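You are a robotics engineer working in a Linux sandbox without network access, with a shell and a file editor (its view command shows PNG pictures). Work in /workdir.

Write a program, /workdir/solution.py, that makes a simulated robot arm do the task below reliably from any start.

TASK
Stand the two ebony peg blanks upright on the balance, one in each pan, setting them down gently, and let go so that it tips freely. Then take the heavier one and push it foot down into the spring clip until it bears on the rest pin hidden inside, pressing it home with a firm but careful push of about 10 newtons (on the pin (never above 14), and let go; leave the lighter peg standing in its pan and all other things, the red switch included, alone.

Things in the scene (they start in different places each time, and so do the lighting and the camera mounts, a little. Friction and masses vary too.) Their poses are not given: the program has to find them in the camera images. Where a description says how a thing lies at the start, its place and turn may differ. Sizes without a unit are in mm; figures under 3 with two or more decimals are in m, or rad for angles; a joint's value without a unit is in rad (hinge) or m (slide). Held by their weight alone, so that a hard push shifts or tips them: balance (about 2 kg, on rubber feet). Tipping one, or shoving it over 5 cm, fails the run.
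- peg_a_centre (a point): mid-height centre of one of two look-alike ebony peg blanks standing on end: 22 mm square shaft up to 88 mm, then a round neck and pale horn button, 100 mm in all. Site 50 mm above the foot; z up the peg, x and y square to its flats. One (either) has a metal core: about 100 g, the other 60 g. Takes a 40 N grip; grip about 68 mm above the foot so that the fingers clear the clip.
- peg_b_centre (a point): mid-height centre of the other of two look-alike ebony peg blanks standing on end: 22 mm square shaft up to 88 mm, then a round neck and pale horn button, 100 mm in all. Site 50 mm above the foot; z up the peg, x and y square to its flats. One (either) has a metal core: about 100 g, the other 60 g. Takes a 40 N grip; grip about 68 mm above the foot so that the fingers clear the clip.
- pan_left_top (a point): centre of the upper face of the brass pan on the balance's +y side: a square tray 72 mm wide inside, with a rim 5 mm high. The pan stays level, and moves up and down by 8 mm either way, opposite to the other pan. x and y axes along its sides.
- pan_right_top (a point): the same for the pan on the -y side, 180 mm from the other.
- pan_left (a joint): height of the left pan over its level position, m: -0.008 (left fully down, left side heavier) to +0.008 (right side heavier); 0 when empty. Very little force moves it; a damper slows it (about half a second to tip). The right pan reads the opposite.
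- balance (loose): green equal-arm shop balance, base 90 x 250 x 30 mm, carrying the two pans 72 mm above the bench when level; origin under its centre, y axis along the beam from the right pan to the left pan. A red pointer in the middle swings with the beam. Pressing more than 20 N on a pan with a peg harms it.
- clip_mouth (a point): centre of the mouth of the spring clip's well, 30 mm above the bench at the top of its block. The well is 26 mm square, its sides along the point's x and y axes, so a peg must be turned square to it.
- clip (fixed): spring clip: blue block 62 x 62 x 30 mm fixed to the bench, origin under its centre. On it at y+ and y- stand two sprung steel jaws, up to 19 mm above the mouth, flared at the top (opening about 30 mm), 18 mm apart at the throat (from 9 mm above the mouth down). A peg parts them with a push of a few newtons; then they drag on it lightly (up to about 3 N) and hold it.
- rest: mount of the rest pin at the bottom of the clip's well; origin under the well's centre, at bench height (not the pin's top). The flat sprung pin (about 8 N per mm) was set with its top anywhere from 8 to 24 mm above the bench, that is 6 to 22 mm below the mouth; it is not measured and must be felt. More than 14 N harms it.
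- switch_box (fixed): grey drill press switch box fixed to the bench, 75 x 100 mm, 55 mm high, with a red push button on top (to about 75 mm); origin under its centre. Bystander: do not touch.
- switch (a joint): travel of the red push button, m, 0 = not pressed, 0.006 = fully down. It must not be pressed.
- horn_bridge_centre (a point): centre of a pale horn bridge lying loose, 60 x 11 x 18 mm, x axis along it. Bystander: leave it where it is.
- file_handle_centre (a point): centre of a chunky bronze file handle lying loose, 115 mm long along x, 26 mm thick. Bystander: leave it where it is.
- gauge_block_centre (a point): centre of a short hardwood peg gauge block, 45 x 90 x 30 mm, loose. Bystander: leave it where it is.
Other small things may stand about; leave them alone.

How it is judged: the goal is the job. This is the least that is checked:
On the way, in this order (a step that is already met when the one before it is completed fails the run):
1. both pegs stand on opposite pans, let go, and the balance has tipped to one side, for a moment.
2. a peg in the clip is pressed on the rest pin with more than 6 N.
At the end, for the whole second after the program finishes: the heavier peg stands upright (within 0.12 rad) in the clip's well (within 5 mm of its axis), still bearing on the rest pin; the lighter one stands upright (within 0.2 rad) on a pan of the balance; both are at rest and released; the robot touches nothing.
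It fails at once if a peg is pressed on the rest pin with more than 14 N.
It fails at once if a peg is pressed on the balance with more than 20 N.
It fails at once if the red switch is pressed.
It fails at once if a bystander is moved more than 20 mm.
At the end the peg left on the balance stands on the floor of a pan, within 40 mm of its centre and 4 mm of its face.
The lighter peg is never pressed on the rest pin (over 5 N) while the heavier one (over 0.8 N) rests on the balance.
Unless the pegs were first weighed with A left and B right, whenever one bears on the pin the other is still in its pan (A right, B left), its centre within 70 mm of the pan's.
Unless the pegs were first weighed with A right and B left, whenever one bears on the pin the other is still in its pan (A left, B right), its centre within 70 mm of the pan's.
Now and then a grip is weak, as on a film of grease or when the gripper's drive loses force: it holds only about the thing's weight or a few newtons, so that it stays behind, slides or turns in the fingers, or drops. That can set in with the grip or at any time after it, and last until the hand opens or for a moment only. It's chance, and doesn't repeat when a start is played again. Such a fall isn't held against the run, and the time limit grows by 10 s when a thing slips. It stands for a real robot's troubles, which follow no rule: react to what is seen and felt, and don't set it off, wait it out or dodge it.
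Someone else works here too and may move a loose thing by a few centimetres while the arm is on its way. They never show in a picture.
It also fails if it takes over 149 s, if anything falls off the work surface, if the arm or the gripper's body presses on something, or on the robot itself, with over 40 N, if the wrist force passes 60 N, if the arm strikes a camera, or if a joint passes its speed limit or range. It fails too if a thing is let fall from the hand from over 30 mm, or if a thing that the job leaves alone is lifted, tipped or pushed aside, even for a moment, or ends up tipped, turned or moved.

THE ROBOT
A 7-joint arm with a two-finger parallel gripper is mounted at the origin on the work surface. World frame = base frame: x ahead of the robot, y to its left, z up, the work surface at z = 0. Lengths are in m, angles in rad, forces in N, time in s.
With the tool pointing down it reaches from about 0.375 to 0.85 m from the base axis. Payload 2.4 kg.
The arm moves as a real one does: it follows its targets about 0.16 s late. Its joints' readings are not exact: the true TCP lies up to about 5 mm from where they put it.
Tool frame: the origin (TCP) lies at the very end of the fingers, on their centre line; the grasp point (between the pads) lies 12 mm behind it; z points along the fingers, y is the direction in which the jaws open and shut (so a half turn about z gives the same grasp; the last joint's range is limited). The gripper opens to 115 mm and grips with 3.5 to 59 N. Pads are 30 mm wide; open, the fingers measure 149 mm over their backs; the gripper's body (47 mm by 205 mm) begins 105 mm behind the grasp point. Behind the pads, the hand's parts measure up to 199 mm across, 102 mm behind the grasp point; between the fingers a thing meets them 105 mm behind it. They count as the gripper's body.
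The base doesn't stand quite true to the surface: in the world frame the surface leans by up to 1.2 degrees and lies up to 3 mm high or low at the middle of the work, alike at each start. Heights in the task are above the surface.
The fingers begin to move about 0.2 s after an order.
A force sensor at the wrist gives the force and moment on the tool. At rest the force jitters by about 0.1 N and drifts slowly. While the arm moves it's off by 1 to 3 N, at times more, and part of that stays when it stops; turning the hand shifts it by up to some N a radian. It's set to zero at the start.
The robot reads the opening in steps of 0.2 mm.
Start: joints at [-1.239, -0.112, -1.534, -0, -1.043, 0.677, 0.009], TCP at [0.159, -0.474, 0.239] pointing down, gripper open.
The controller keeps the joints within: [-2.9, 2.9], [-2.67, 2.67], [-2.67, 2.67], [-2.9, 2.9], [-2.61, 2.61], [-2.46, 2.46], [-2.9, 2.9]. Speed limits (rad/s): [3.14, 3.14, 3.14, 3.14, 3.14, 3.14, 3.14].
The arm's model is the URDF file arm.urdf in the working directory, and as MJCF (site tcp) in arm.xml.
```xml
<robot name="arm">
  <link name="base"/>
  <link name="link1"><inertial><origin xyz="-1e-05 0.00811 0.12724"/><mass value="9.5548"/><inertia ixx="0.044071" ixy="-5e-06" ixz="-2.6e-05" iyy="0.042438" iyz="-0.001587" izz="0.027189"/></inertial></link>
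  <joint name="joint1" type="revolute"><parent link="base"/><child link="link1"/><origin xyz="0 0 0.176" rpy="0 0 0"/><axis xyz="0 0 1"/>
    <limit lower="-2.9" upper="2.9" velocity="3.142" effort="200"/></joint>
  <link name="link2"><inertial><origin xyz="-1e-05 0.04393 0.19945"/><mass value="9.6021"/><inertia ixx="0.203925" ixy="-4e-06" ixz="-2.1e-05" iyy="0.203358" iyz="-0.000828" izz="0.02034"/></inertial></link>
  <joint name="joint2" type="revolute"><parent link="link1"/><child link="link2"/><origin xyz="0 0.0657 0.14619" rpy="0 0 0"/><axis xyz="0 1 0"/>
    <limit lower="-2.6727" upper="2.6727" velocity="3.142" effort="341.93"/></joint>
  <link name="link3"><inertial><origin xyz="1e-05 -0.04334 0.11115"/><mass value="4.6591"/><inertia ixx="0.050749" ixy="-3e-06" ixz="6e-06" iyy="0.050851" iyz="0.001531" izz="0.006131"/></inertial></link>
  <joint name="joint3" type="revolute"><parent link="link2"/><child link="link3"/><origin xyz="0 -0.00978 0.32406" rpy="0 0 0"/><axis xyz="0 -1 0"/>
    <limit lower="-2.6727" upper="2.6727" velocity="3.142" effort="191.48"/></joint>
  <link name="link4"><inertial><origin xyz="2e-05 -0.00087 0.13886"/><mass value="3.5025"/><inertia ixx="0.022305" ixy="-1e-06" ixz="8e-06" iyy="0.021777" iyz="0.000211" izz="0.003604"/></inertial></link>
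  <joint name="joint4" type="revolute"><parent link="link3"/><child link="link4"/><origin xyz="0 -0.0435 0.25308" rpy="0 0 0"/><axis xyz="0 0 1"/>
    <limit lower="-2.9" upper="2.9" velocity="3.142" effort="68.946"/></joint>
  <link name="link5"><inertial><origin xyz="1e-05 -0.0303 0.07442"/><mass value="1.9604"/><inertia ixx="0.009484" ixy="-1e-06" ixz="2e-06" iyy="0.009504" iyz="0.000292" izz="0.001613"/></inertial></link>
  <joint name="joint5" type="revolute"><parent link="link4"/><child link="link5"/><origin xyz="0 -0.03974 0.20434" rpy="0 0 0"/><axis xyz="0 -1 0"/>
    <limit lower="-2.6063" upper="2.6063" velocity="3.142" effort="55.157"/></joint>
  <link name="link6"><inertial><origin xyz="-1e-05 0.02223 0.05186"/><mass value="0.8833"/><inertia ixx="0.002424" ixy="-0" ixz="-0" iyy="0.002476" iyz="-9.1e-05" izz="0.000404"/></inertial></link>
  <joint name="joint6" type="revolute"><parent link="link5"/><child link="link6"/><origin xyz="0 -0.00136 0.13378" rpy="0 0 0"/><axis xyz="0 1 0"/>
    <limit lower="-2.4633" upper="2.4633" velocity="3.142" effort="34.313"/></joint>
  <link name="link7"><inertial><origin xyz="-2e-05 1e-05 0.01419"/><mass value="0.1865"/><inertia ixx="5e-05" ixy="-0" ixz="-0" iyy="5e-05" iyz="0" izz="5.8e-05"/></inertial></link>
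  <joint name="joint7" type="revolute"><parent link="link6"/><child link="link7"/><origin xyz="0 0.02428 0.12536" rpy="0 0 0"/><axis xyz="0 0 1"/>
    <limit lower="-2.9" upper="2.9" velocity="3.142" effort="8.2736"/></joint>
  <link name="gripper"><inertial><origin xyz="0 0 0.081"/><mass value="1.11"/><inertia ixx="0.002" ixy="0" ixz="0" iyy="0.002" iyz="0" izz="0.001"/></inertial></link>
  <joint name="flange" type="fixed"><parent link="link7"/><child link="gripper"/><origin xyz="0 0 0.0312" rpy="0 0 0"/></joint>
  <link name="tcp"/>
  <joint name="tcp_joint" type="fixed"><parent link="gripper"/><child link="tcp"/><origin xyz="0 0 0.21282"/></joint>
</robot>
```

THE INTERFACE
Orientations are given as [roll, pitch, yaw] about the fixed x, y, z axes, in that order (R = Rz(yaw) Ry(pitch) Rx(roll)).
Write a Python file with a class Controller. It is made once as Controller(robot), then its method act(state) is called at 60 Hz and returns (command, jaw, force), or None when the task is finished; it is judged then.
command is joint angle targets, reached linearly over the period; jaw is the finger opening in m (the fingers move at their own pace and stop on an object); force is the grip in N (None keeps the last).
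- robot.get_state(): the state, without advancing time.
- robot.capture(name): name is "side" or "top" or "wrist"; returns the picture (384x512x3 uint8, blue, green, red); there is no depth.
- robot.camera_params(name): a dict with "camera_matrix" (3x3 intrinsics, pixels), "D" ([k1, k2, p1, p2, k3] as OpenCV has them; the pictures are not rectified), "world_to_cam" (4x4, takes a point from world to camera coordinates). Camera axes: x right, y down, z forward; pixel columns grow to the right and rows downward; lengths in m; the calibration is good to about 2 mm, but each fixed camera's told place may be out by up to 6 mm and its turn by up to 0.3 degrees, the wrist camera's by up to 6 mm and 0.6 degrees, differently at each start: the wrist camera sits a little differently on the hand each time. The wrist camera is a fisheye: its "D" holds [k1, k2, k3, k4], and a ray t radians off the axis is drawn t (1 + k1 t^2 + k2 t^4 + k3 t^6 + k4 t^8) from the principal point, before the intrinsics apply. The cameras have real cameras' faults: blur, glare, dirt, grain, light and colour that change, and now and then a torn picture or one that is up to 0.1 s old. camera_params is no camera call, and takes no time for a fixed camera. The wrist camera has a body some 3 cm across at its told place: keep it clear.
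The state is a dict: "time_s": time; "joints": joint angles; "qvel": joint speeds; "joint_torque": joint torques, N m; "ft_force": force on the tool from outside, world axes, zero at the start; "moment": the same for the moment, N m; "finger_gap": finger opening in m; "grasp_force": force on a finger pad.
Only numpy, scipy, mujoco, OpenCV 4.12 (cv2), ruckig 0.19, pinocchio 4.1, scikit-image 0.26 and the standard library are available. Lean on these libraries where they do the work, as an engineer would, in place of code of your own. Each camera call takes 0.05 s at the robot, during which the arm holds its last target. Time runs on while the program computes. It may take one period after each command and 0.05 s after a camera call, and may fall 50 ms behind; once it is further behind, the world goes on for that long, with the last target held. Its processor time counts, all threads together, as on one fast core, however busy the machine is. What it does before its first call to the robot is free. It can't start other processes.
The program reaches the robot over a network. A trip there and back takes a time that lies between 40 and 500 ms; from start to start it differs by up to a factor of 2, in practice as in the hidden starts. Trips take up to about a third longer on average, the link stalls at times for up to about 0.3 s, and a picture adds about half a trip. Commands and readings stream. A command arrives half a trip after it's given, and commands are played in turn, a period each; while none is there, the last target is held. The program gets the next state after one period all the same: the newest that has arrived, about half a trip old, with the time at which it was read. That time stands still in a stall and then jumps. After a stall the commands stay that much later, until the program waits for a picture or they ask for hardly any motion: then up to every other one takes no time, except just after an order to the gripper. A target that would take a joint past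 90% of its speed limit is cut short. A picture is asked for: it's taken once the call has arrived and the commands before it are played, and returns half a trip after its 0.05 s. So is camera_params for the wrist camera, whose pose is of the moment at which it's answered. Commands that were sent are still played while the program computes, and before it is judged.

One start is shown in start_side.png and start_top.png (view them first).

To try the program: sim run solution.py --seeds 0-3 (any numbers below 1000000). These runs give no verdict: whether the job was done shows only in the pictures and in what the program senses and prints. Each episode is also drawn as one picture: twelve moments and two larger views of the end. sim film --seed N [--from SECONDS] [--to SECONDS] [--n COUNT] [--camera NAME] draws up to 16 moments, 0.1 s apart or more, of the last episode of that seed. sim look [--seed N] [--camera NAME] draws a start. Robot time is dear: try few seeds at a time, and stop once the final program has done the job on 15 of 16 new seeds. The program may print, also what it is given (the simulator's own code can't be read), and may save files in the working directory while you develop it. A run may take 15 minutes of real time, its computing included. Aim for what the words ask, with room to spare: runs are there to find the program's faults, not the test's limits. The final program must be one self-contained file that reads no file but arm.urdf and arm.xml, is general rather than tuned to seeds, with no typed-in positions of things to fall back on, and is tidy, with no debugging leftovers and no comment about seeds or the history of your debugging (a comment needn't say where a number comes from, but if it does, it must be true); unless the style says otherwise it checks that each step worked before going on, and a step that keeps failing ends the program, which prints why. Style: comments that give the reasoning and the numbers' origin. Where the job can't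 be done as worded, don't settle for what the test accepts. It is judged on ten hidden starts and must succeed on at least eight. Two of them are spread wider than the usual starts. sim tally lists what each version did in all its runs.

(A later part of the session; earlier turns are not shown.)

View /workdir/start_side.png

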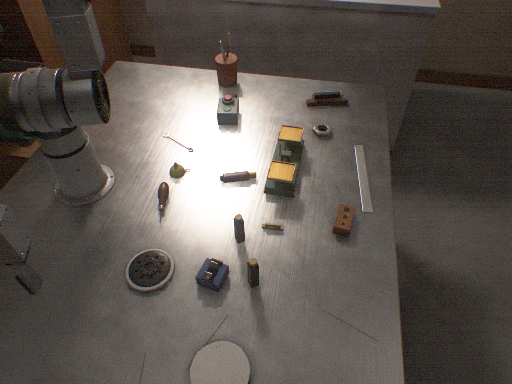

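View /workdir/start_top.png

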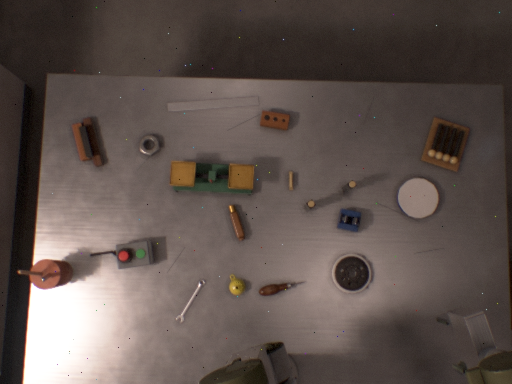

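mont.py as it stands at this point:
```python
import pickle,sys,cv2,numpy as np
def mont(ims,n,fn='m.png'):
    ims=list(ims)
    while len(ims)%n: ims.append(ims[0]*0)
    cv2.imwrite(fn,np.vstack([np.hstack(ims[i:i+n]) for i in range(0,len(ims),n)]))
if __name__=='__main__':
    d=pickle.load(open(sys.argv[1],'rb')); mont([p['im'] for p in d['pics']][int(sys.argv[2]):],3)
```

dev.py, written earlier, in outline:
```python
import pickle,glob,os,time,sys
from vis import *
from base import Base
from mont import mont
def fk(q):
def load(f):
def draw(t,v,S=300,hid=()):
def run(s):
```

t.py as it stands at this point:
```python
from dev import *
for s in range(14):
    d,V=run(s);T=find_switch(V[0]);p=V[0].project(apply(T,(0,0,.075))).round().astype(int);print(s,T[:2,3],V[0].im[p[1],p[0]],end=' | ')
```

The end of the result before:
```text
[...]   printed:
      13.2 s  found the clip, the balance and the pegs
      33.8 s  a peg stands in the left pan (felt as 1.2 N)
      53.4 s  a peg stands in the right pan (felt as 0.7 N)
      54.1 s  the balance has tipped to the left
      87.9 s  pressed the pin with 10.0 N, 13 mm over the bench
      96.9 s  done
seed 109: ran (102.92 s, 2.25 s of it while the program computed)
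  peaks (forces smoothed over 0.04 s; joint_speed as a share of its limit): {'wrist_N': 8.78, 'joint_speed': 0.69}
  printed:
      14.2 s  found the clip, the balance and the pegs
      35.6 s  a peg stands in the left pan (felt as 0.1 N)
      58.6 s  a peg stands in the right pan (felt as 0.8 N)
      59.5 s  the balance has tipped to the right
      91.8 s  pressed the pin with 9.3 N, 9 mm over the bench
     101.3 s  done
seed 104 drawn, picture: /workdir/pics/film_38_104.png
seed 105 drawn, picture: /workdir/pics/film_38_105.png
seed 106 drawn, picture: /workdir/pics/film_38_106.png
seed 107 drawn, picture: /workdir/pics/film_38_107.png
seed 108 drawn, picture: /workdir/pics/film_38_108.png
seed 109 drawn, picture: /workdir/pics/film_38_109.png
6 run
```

```bash
cd /workdir; sim run solution.py --seeds 110-115; python3 -c "
import cv2,glob,os,numpy as np
from mont import mont
o=[]
for s in range(104,116):
    im=cv2.imread(max(glob.glob(f'pics/film_*_{s}.png'),key=os.path.getmtime))[675:]
    t=np.hstack([cv2.resize(im[190:275,258:338],(320,340),interpolation=cv2.INTER_CUBIC),im[70:410,640:1180]]);cv2.putText(t,str(s),(4,20),0,.7,(0,255,255),2);o.append(t)
mont(o,2)"
```

View /workdir/m.png

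```text
seed 110: ran (99.79 s, 2.14 s of it while the program computed)
  peaks (forces smoothed over 0.04 s; joint_speed as a share of its limit): {'wrist_N': 9.46, 'joint_speed': 0.64}
  printed:
      13.4 s  found the clip, the balance and the pegs
      34.2 s  a peg stands in the left pan (felt as 0.5 N)
      42.6 s  the grip is weak; taking a new one
      57.4 s  a peg stands in the right pan (felt as 1.0 N)
      58.2 s  the balance has tipped to the right
      88.3 s  pressed the pin with 10.2 N, 13 mm over the bench
      91.0 s  the grip is weak; taking a new one
      98.2 s  done
seed 111: ran (98.65 s, 2.18 s of it while the program computed)
  peaks (forces smoothed over 0.04 s; joint_speed as a share of its limit): {'wrist_N': 9.26, 'joint_speed': 0.6}
  printed:
      14.8 s  found the clip, the balance and the pegs
      37.1 s  a peg stands in the left pan (felt as 0.8 N)
      59.4 s  a peg stands in the right pan (felt as 1.1 N)
      60.3 s  the balance has tipped to the right
      88.6 s  pressed the pin with 9.9 N, 21 mm over the bench
      97.1 s  done
seed 112: ran (82.72 s, 2.25 s of it while the program computed)
  peaks (forces smoothed over 0.04 s; joint_speed as a share of its limit): {'wrist_N': 9.65, 'joint_speed': 0.68}
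  printed:
      11.9 s  found the clip, the balance and the pegs
      31.5 s  a peg stands in the left pan (felt as 0.5 N)
      50.4 s  a peg stands in the right pan (felt as 1.1 N)
      51.0 s  the balance has tipped to the right
      74.0 s  pressed the pin with 9.8 N, 23 mm over the bench
      81.3 s  done
seed 113: ran (90.24 s, 2.5 s of it while the program computed)
  peaks (forces smoothed over 0.04 s; joint_speed as a share of its limit): {'wrist_N': 9.33, 'joint_speed': 0.58}
  printed:
      12.3 s  found the clip, the balance and the pegs
      32.2 s  a peg stands in the left pan (felt as 1.0 N)
      51.7 s  a peg stands in the right pan (felt as 0.7 N)
      52.4 s  the balance has tipped to the left
      81.4 s  pressed the pin with 9.8 N, 15 mm over the bench
      88.8 s  done
seed 114: ran (105.36 s, 2.27 s of it while the program computed)
  peaks (forces smoothed over 0.04 s; joint_speed as a share of its limit): {'wrist_N': 11.28, 'joint_speed': 0.54}
  printed:
      14.0 s  found the clip, the balance and the pegs
      36.4 s  a peg stands in the left pan (felt as 0.4 N)
      58.5 s  a peg stands in the right pan (felt as 1.2 N)
      59.3 s  the balance has tipped to the right
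      92.2 s  pressed the pin with 11.6 N, 9 mm over the bench
      95.1 s  the grip is weak; taking a new one
     103.8 s  done
seed 115: ran (106.32 s, 2.42 s of it while the program computed)
  peaks (forces smoothed over 0.04 s; joint_speed as a share of its limit): {'wrist_N': 9.55, 'joint_speed': 0.55}
  printed:
      15.0 s  found the clip, the balance and the pegs
      37.9 s  a peg stands in the left pan (felt as 0.8 N)
      61.0 s  a peg stands in the right pan (felt as 0.9 N)
      63.5 s  the balance has tipped to the right
      94.1 s  pressed the pin with 9.9 N, 20 mm over the bench
     104.8 s  done
seed 110 drawn, picture: /workdir/pics/film_44_110.png
seed 111 drawn, picture: /workdir/pics/film_44_111.png
seed 112 drawn, picture: /workdir/pics/film_44_112.png
seed 113 drawn, picture: /workdir/pics/film_44_113.png
seed 114 drawn, picture: /workdir/pics/film_44_114.png
seed 115 drawn, picture: /workdir/pics/film_44_115.png
6 run
```

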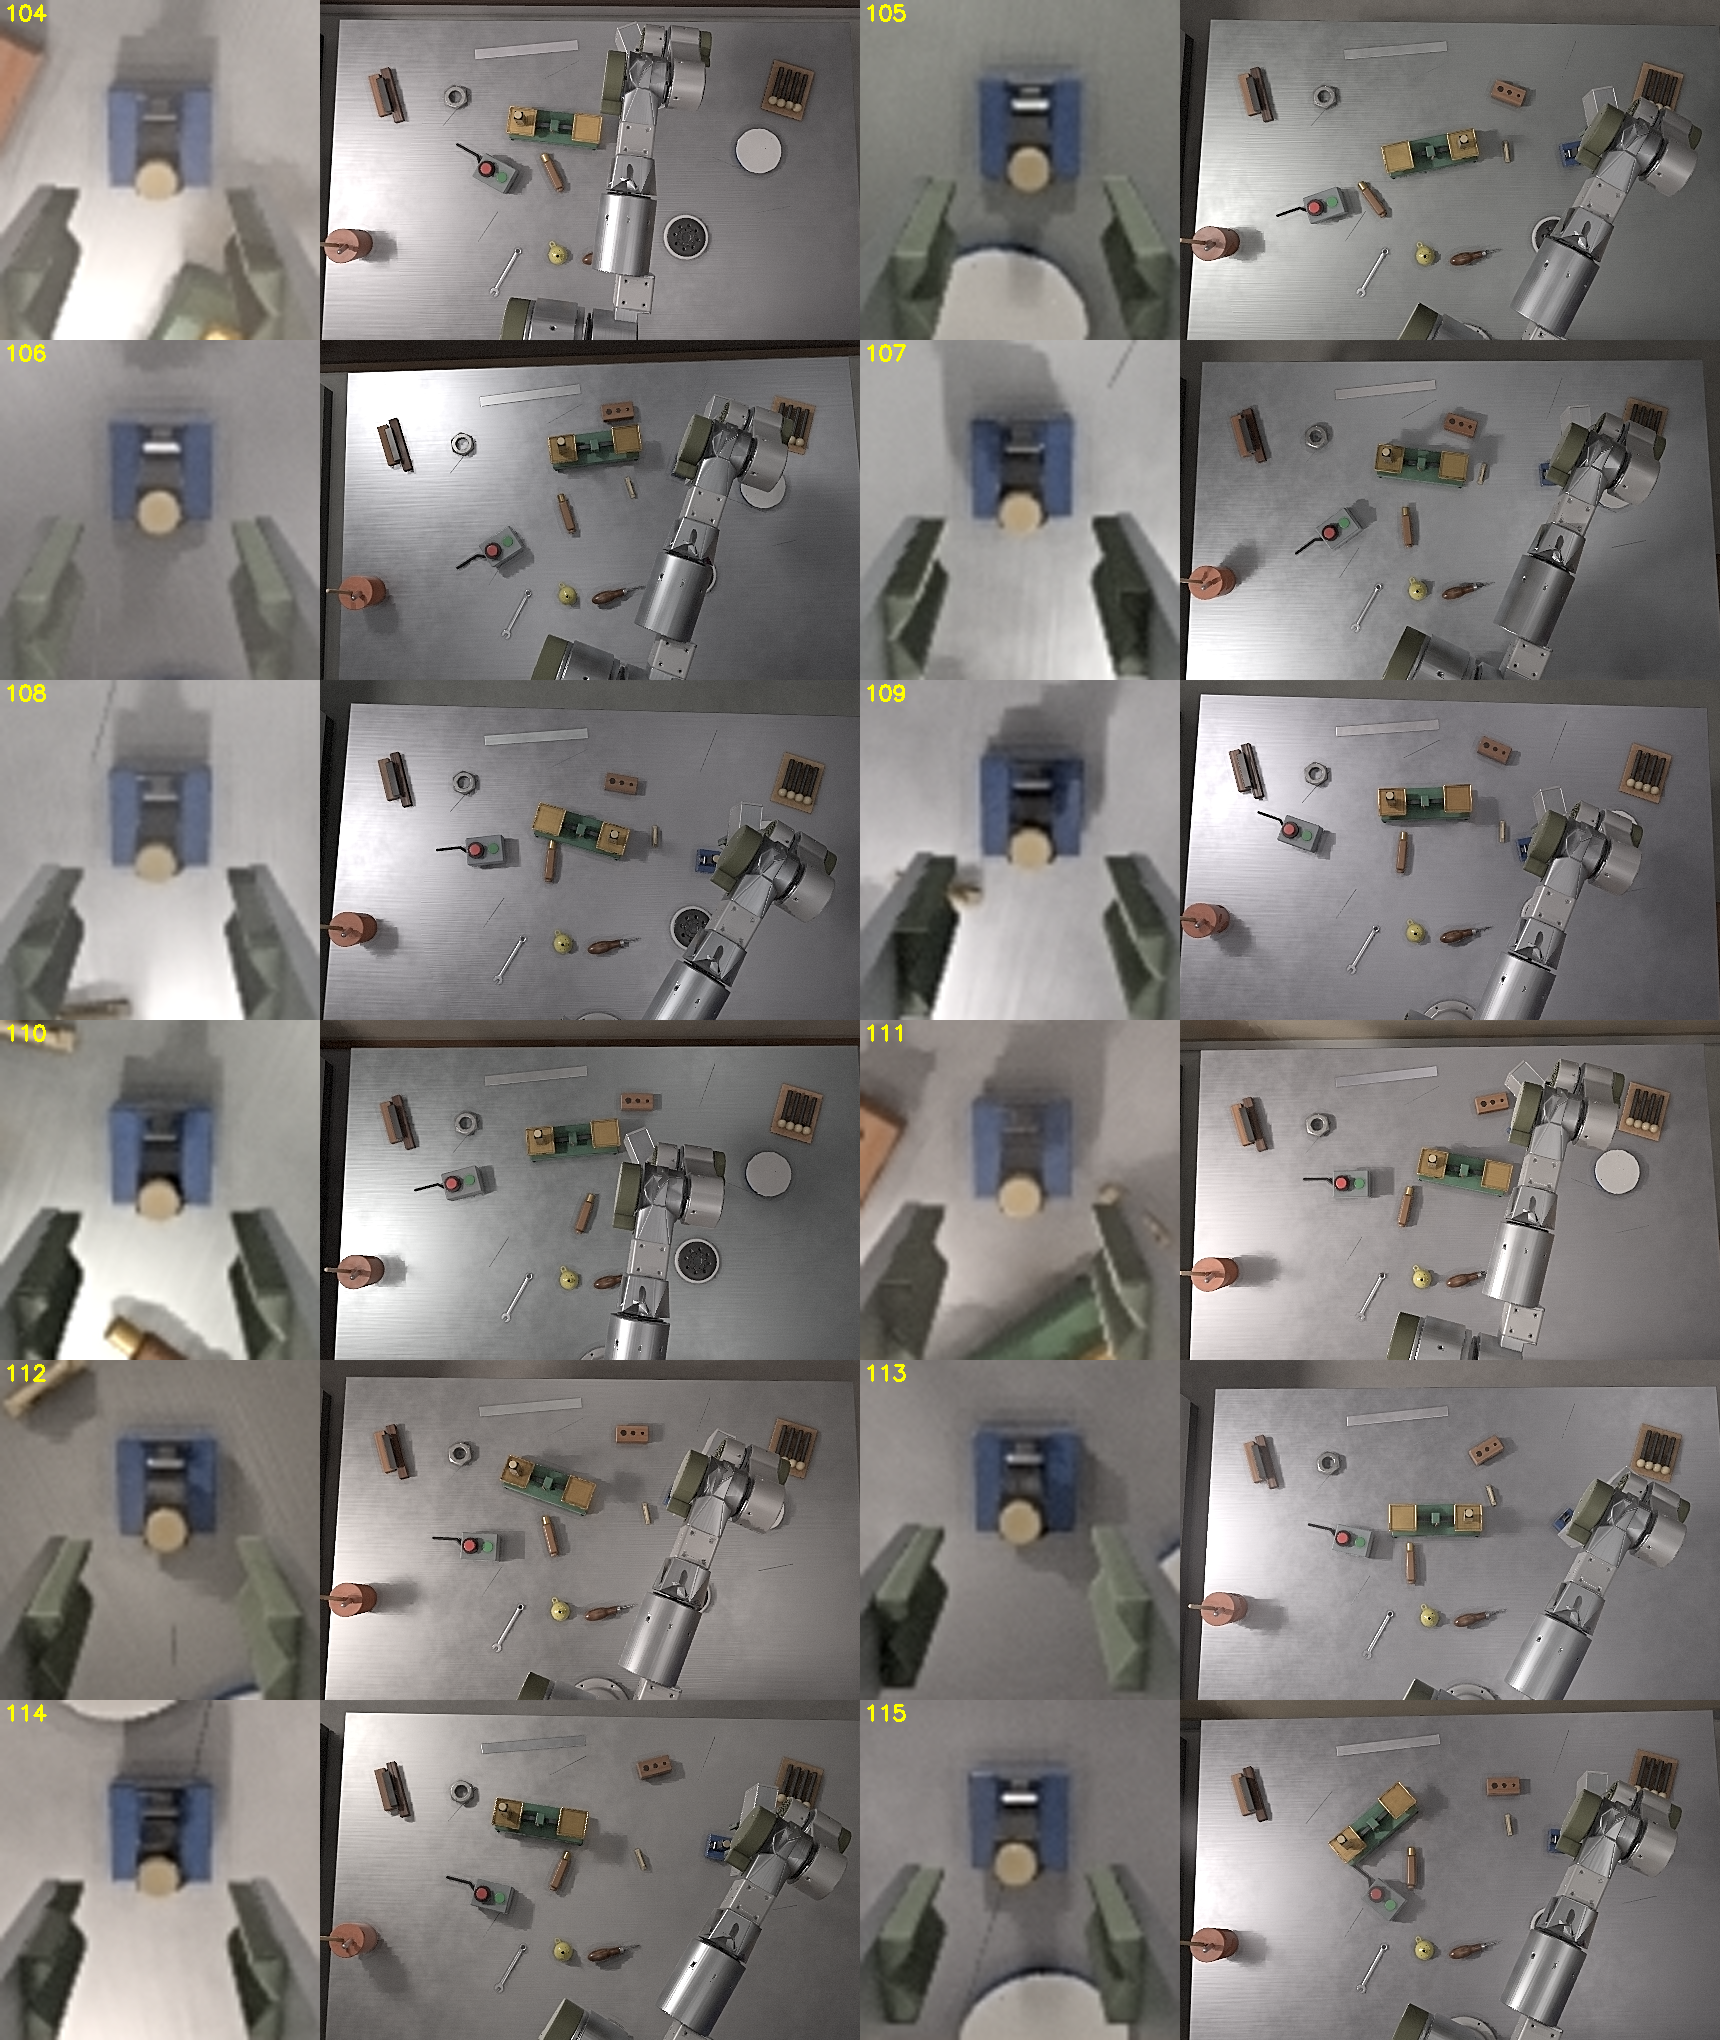

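```bash
cd /workdir; sim film --seed 106 --from 48.2 --to 57 --n 2 --camera side; sim film --seed 107 --from 44.8 --to 53.2 --n 2 --camera side; sim film --seed 115 --from 53.5 --to 63.2 --n 2 --camera side; python3 -c "
import cv2,glob,os,numpy as np
from mont import mont
o=[]
for s in (106,107,115):
    im=cv2.imread(max(glob.glob(f'pics/part*_{s}.png'),key=os.path.getmtime))
    for x in (0,600):
        t=cv2.resize(im[160:310,x+230:x+430],None,fx=4,fy=4,interpolation=cv2.INTER_CUBIC);t[::40,::4]=(0,255,255);o.append(t)
mont(o,2,'/tmp/m.png')"; sim tally; mkdir -p dev; for f in *.py *.sh m*.png last.txt data; do [ $f != solution.py ] && mv $f dev/; done; rm -rf __pycache__; ls; grep -n -i -E "seed|debug|pickle|open\(" solution.py; wc -l solution.py
```

View /tmp/m.png

```text
picture: /workdir/pics/part_2_106.png
picture: /workdir/pics/part_3_107.png
picture: /workdir/pics/part_4_115.png
versions 1-3: 8 runs
version 4, devsol.py: 1 runs, on seeds 0; peak wrist force 4 N, highest fall 4 mm, largest shift of a thing to be left alone 389 mm
version 5, devsol.py: 2 runs, on seeds 0-1; peak wrist force 6 N, highest fall 4 mm, largest shift of a thing to be left alone 390 mm
version 6, devsol.py: 2 runs, on seeds 2-3; peak wrist force 10 N, highest fall 2 mm, largest shift of a thing to be left alone 365 mm
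version 7, devsol.py: 4 runs, on seeds 4-7; peak wrist force 20 N, highest fall 16 mm, largest shift of a thing to be left alone 434 mm
version 8, devsol.py: 4 runs, on seeds 4-7; peak wrist force 9 N, highest fall 3 mm, largest shift of a thing to be left alone 369 mm
version 9, devsol.py: 2 runs, on seeds 8-9; peak wrist force 10 N, highest fall 3 mm, largest shift of a thing to be left alone 441 mm
version 10, devsol.py: 2 runs, on seeds 10-11; peak wrist force 9 N, highest fall 100 mm, largest shift of a thing to be left alone 370 mm
version 11, devsol.py: 1 runs, on seeds 12; peak wrist force 10 N, highest fall 3 mm, largest shift of a thing to be left alone 288 mm
version 12, devsol.py: 1 runs, on seeds 13; peak wrist force 10 N, highest fall 2 mm, largest shift of a thing to be left alone 205 mm
version 13, devsol.py: 1 runs, on seeds 11; peak wrist force 9 N, highest fall 93 mm, largest shift of a thing to be left alone 338 mm
version 14, solution.py: 4 runs, on seeds 100-103; peak wrist force 10 N, highest fall 2 mm, largest shift of a thing to be left alone 392 mm
version 15, solution.py as it stands: 12 runs, on seeds 104-115; peak wrist force 11 N, highest fall 3 mm, largest shift of a thing to be left alone 467 mm
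arm.urdf
arm.xml
dev
pics
solution.py
start_side.png
start_top.png
1260 solution.py
```

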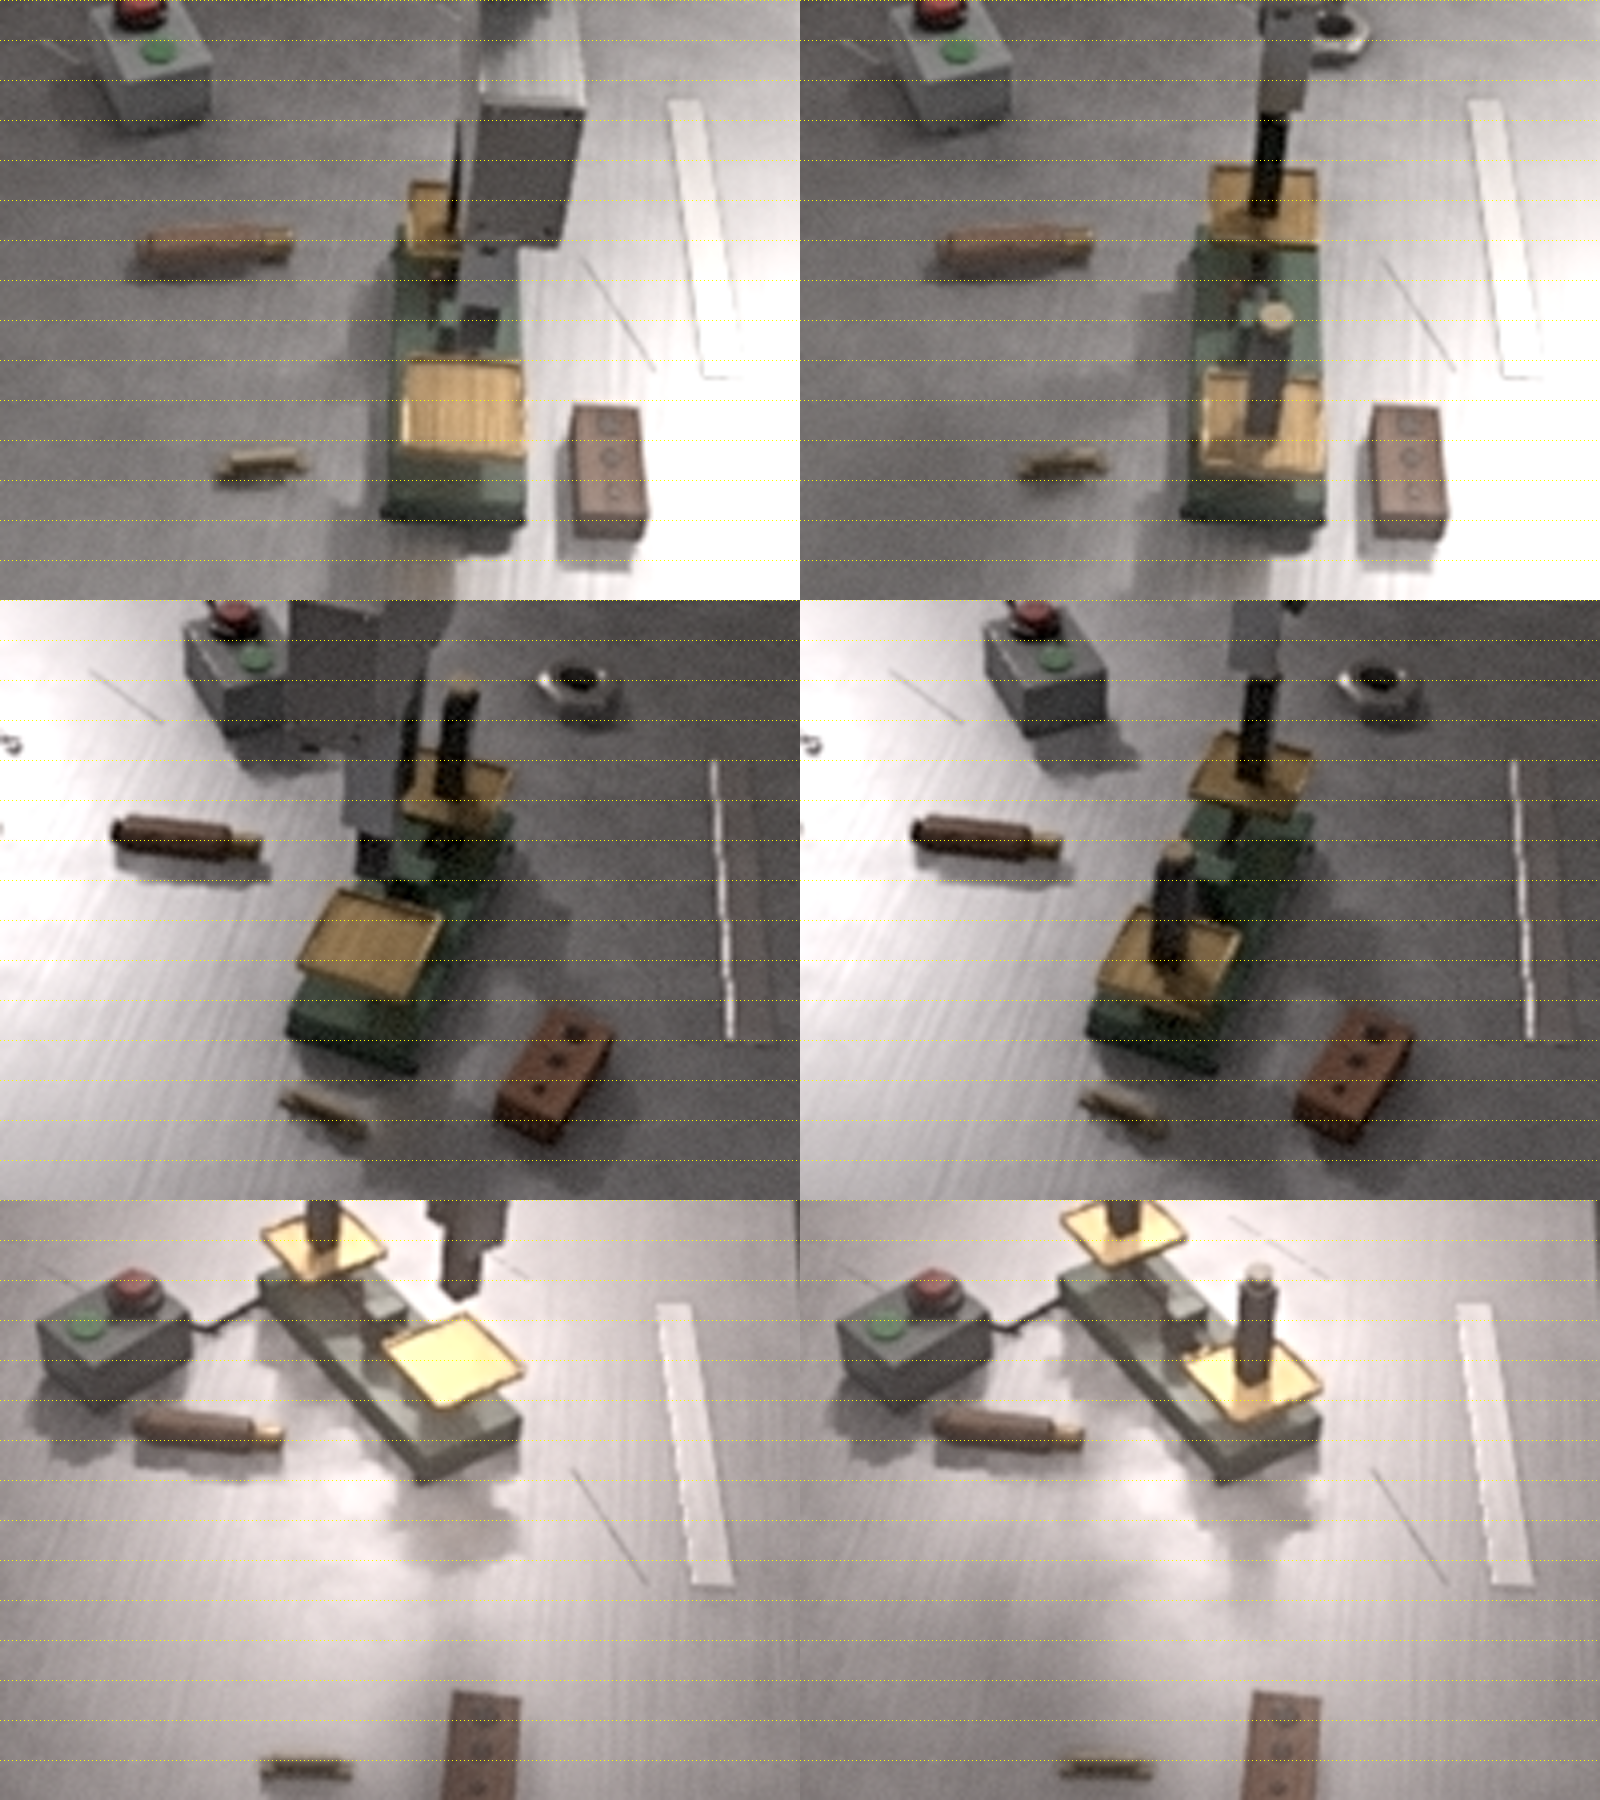

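```bash
cd /workdir/dev; cp ../arm.xml .; cat > t.py <<'E'
from dev import *
np.set_printoptions(precision=0)
for s,tal in ((0,'389/390'),(1,'<=390'),(2,'<=365'),(3,'<=365'),(8,'<=441'),(9,'<=441'),(10,'<=370'),(11,338),(12,288),(13,205)):
    d,V=run(s);W=[v for v in V[6:] if hasattr(v,'pegs')]
    print(s,'tally',tal,'| pegs moved, end',np.array([1e3*np.linalg.norm(W[-1].pegs[i].T[:3,3]-W[0].pegs[i].T[:3,3]) for i in (0,1)]),'max',np.array([max(1e3*np.linalg.norm(v.pegs[i].T[:3,3]-W[0].pegs[i].T[:3,3]) for v in W) for i in (0,1)]))
E
python3 t.py; cd ..; for s in $(seq 100 115); do sim film --seed $s --from 0 --n 2 --camera top >/dev/null; done; python3 -B -c "
import cv2,glob,os,sys,numpy as np
sys.path.insert(0,'dev')
from mont import mont
o=[]
for s in range(100,116):
    im=cv2.imread(max(glob.glob(f'pics/part*_{s}.png'),key=os.path.getmtime),0)
    a,b=im[70:420,30:590],im[70:420,630:1190];t=np.ascontiguousarray(np.dstack([a,a,b]));cv2.putText(t,str(s),(4,20),0,.7,(0,255,255),2);o.append(t)
mont(o,3,'/tmp/m.png')"
```

View /tmp/m.png

```text
0 tally 389/390 | pegs moved, end [216. 394.] max [357. 403.]
1 tally <=390 | pegs moved, end [174. 338.] max [316. 351.]
2 tally <=365 | pegs moved, end [345. 123.] max [357. 255.]
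3 tally <=365 | pegs moved, end [369. 225.] max [380. 312.]
8 tally <=441 | pegs moved, end [443. 219.] max [458. 453.]
9 tally <=441 | pegs moved, end [166. 312.] max [365. 339.]
10 tally <=370 | pegs moved, end [371. 117.] max [392. 483.]
11 tally 338 | pegs moved, end [337. 138.] max [362. 330.]
12 tally 288 | pegs moved, end [288. 205.] max [315. 267.]
13 tally 205 | pegs moved, end [167. 205.] max [214. 275.]
```

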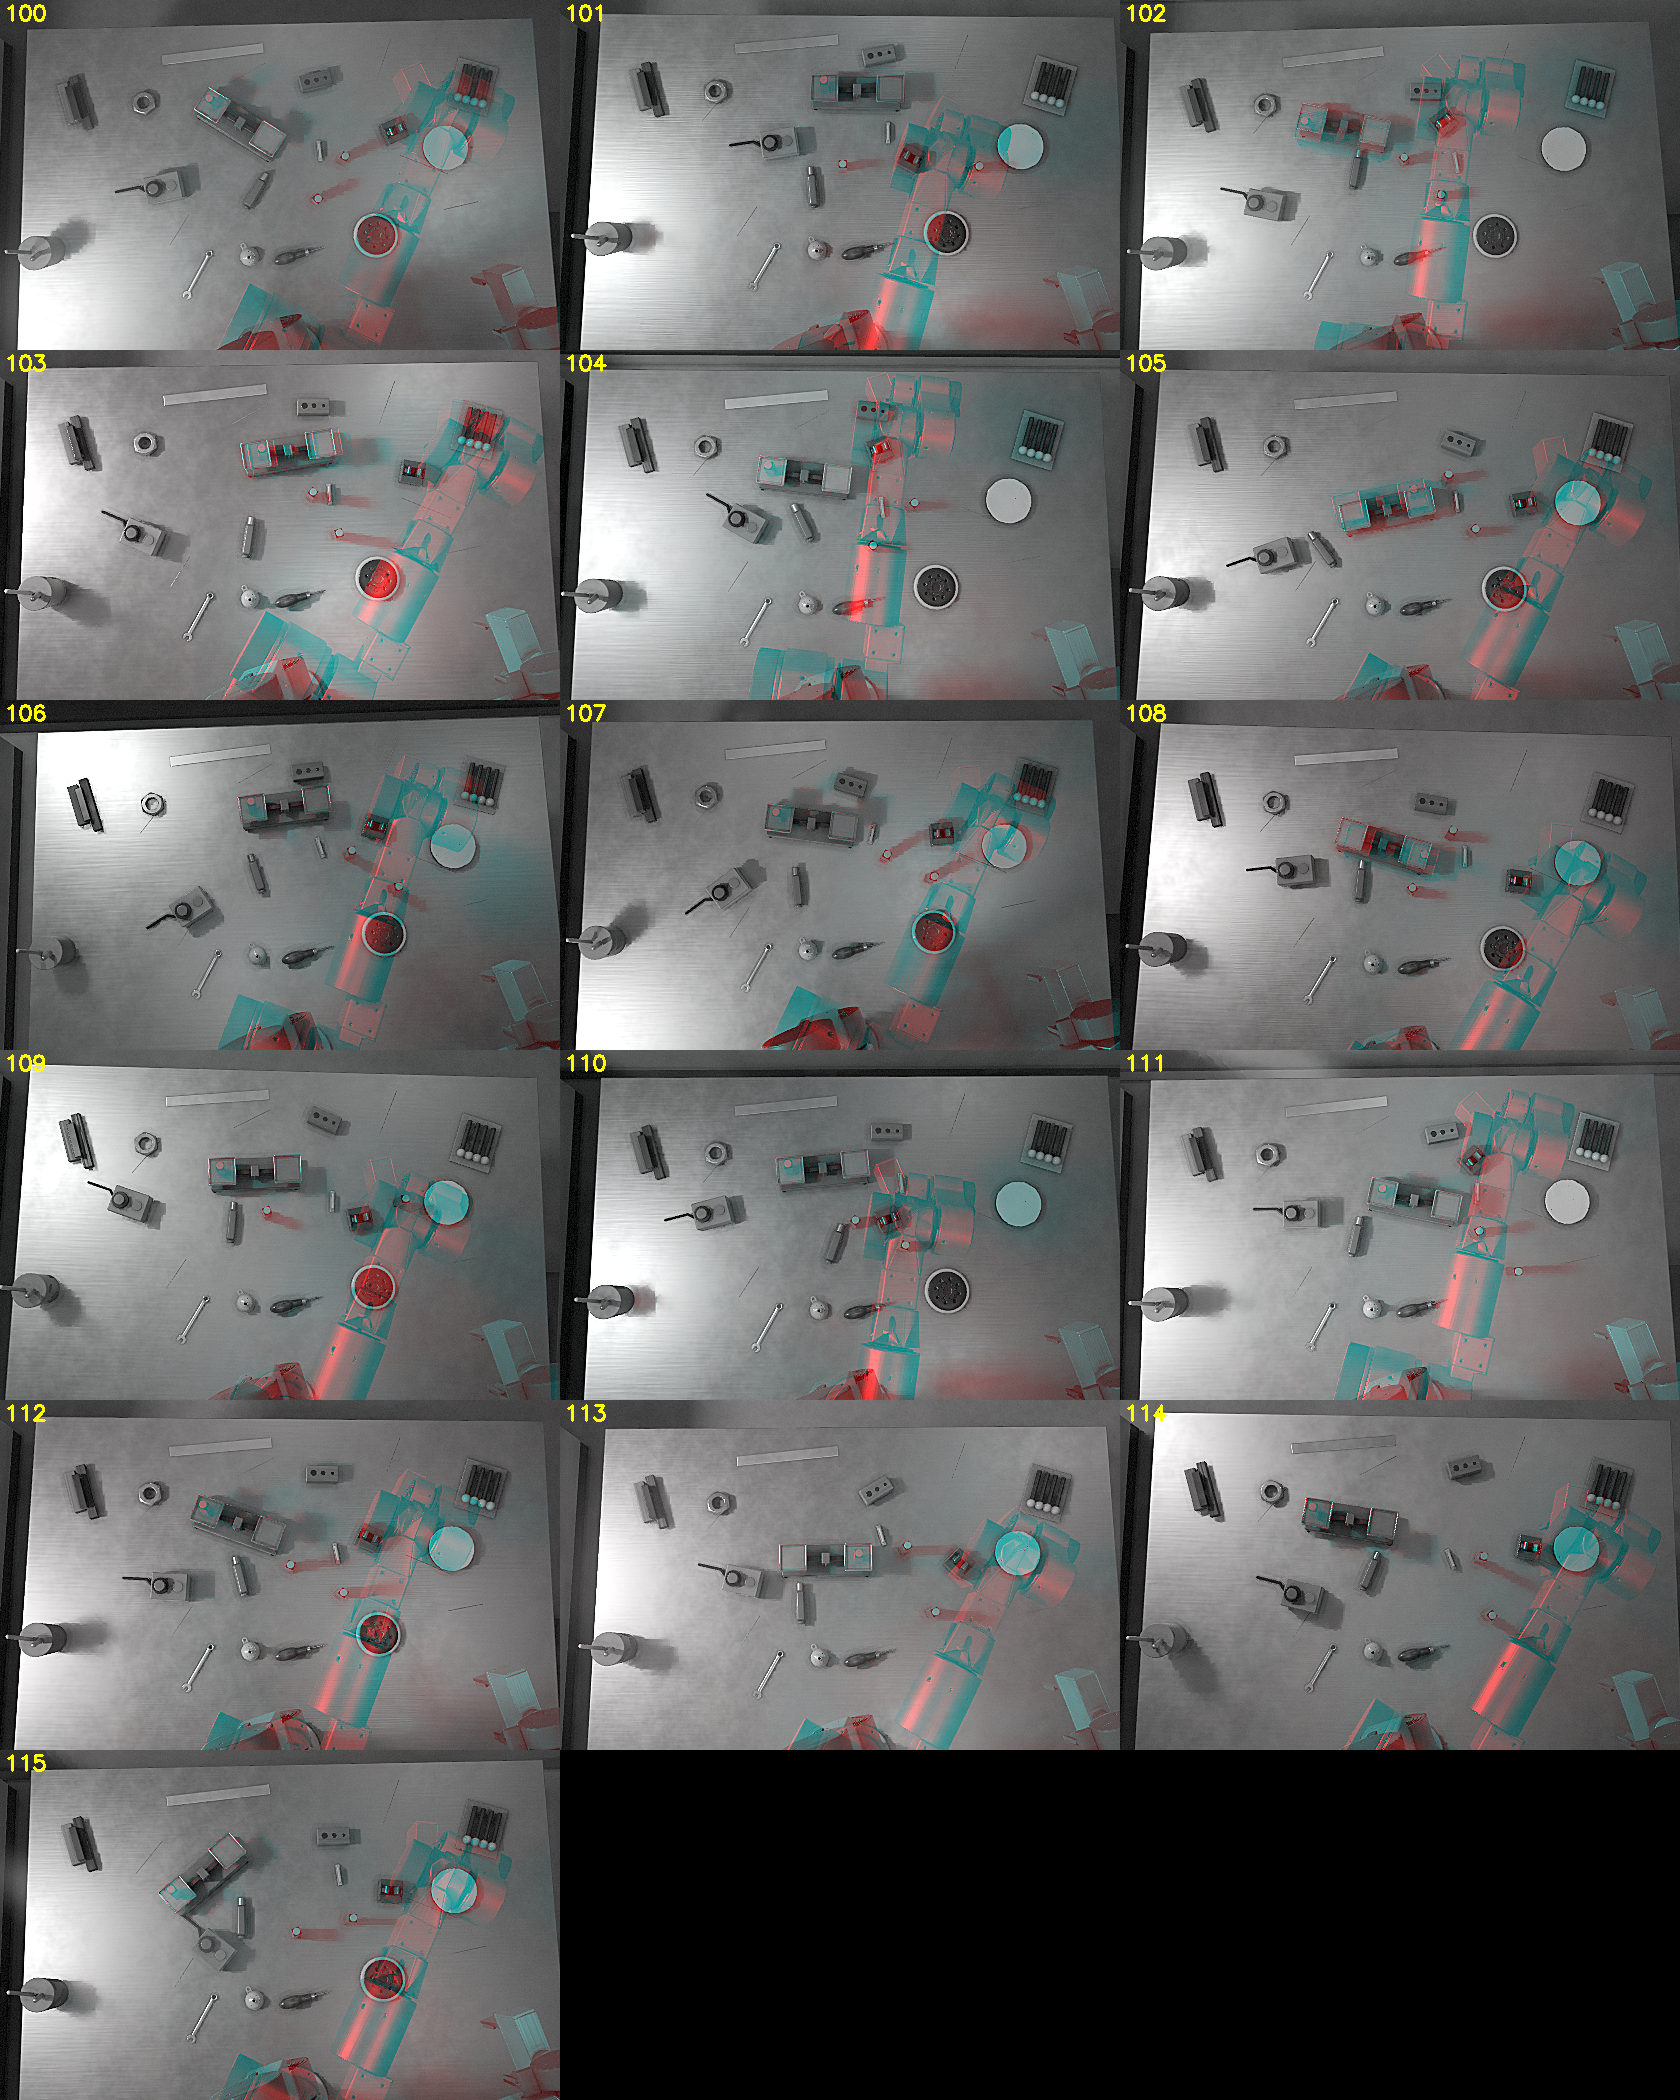

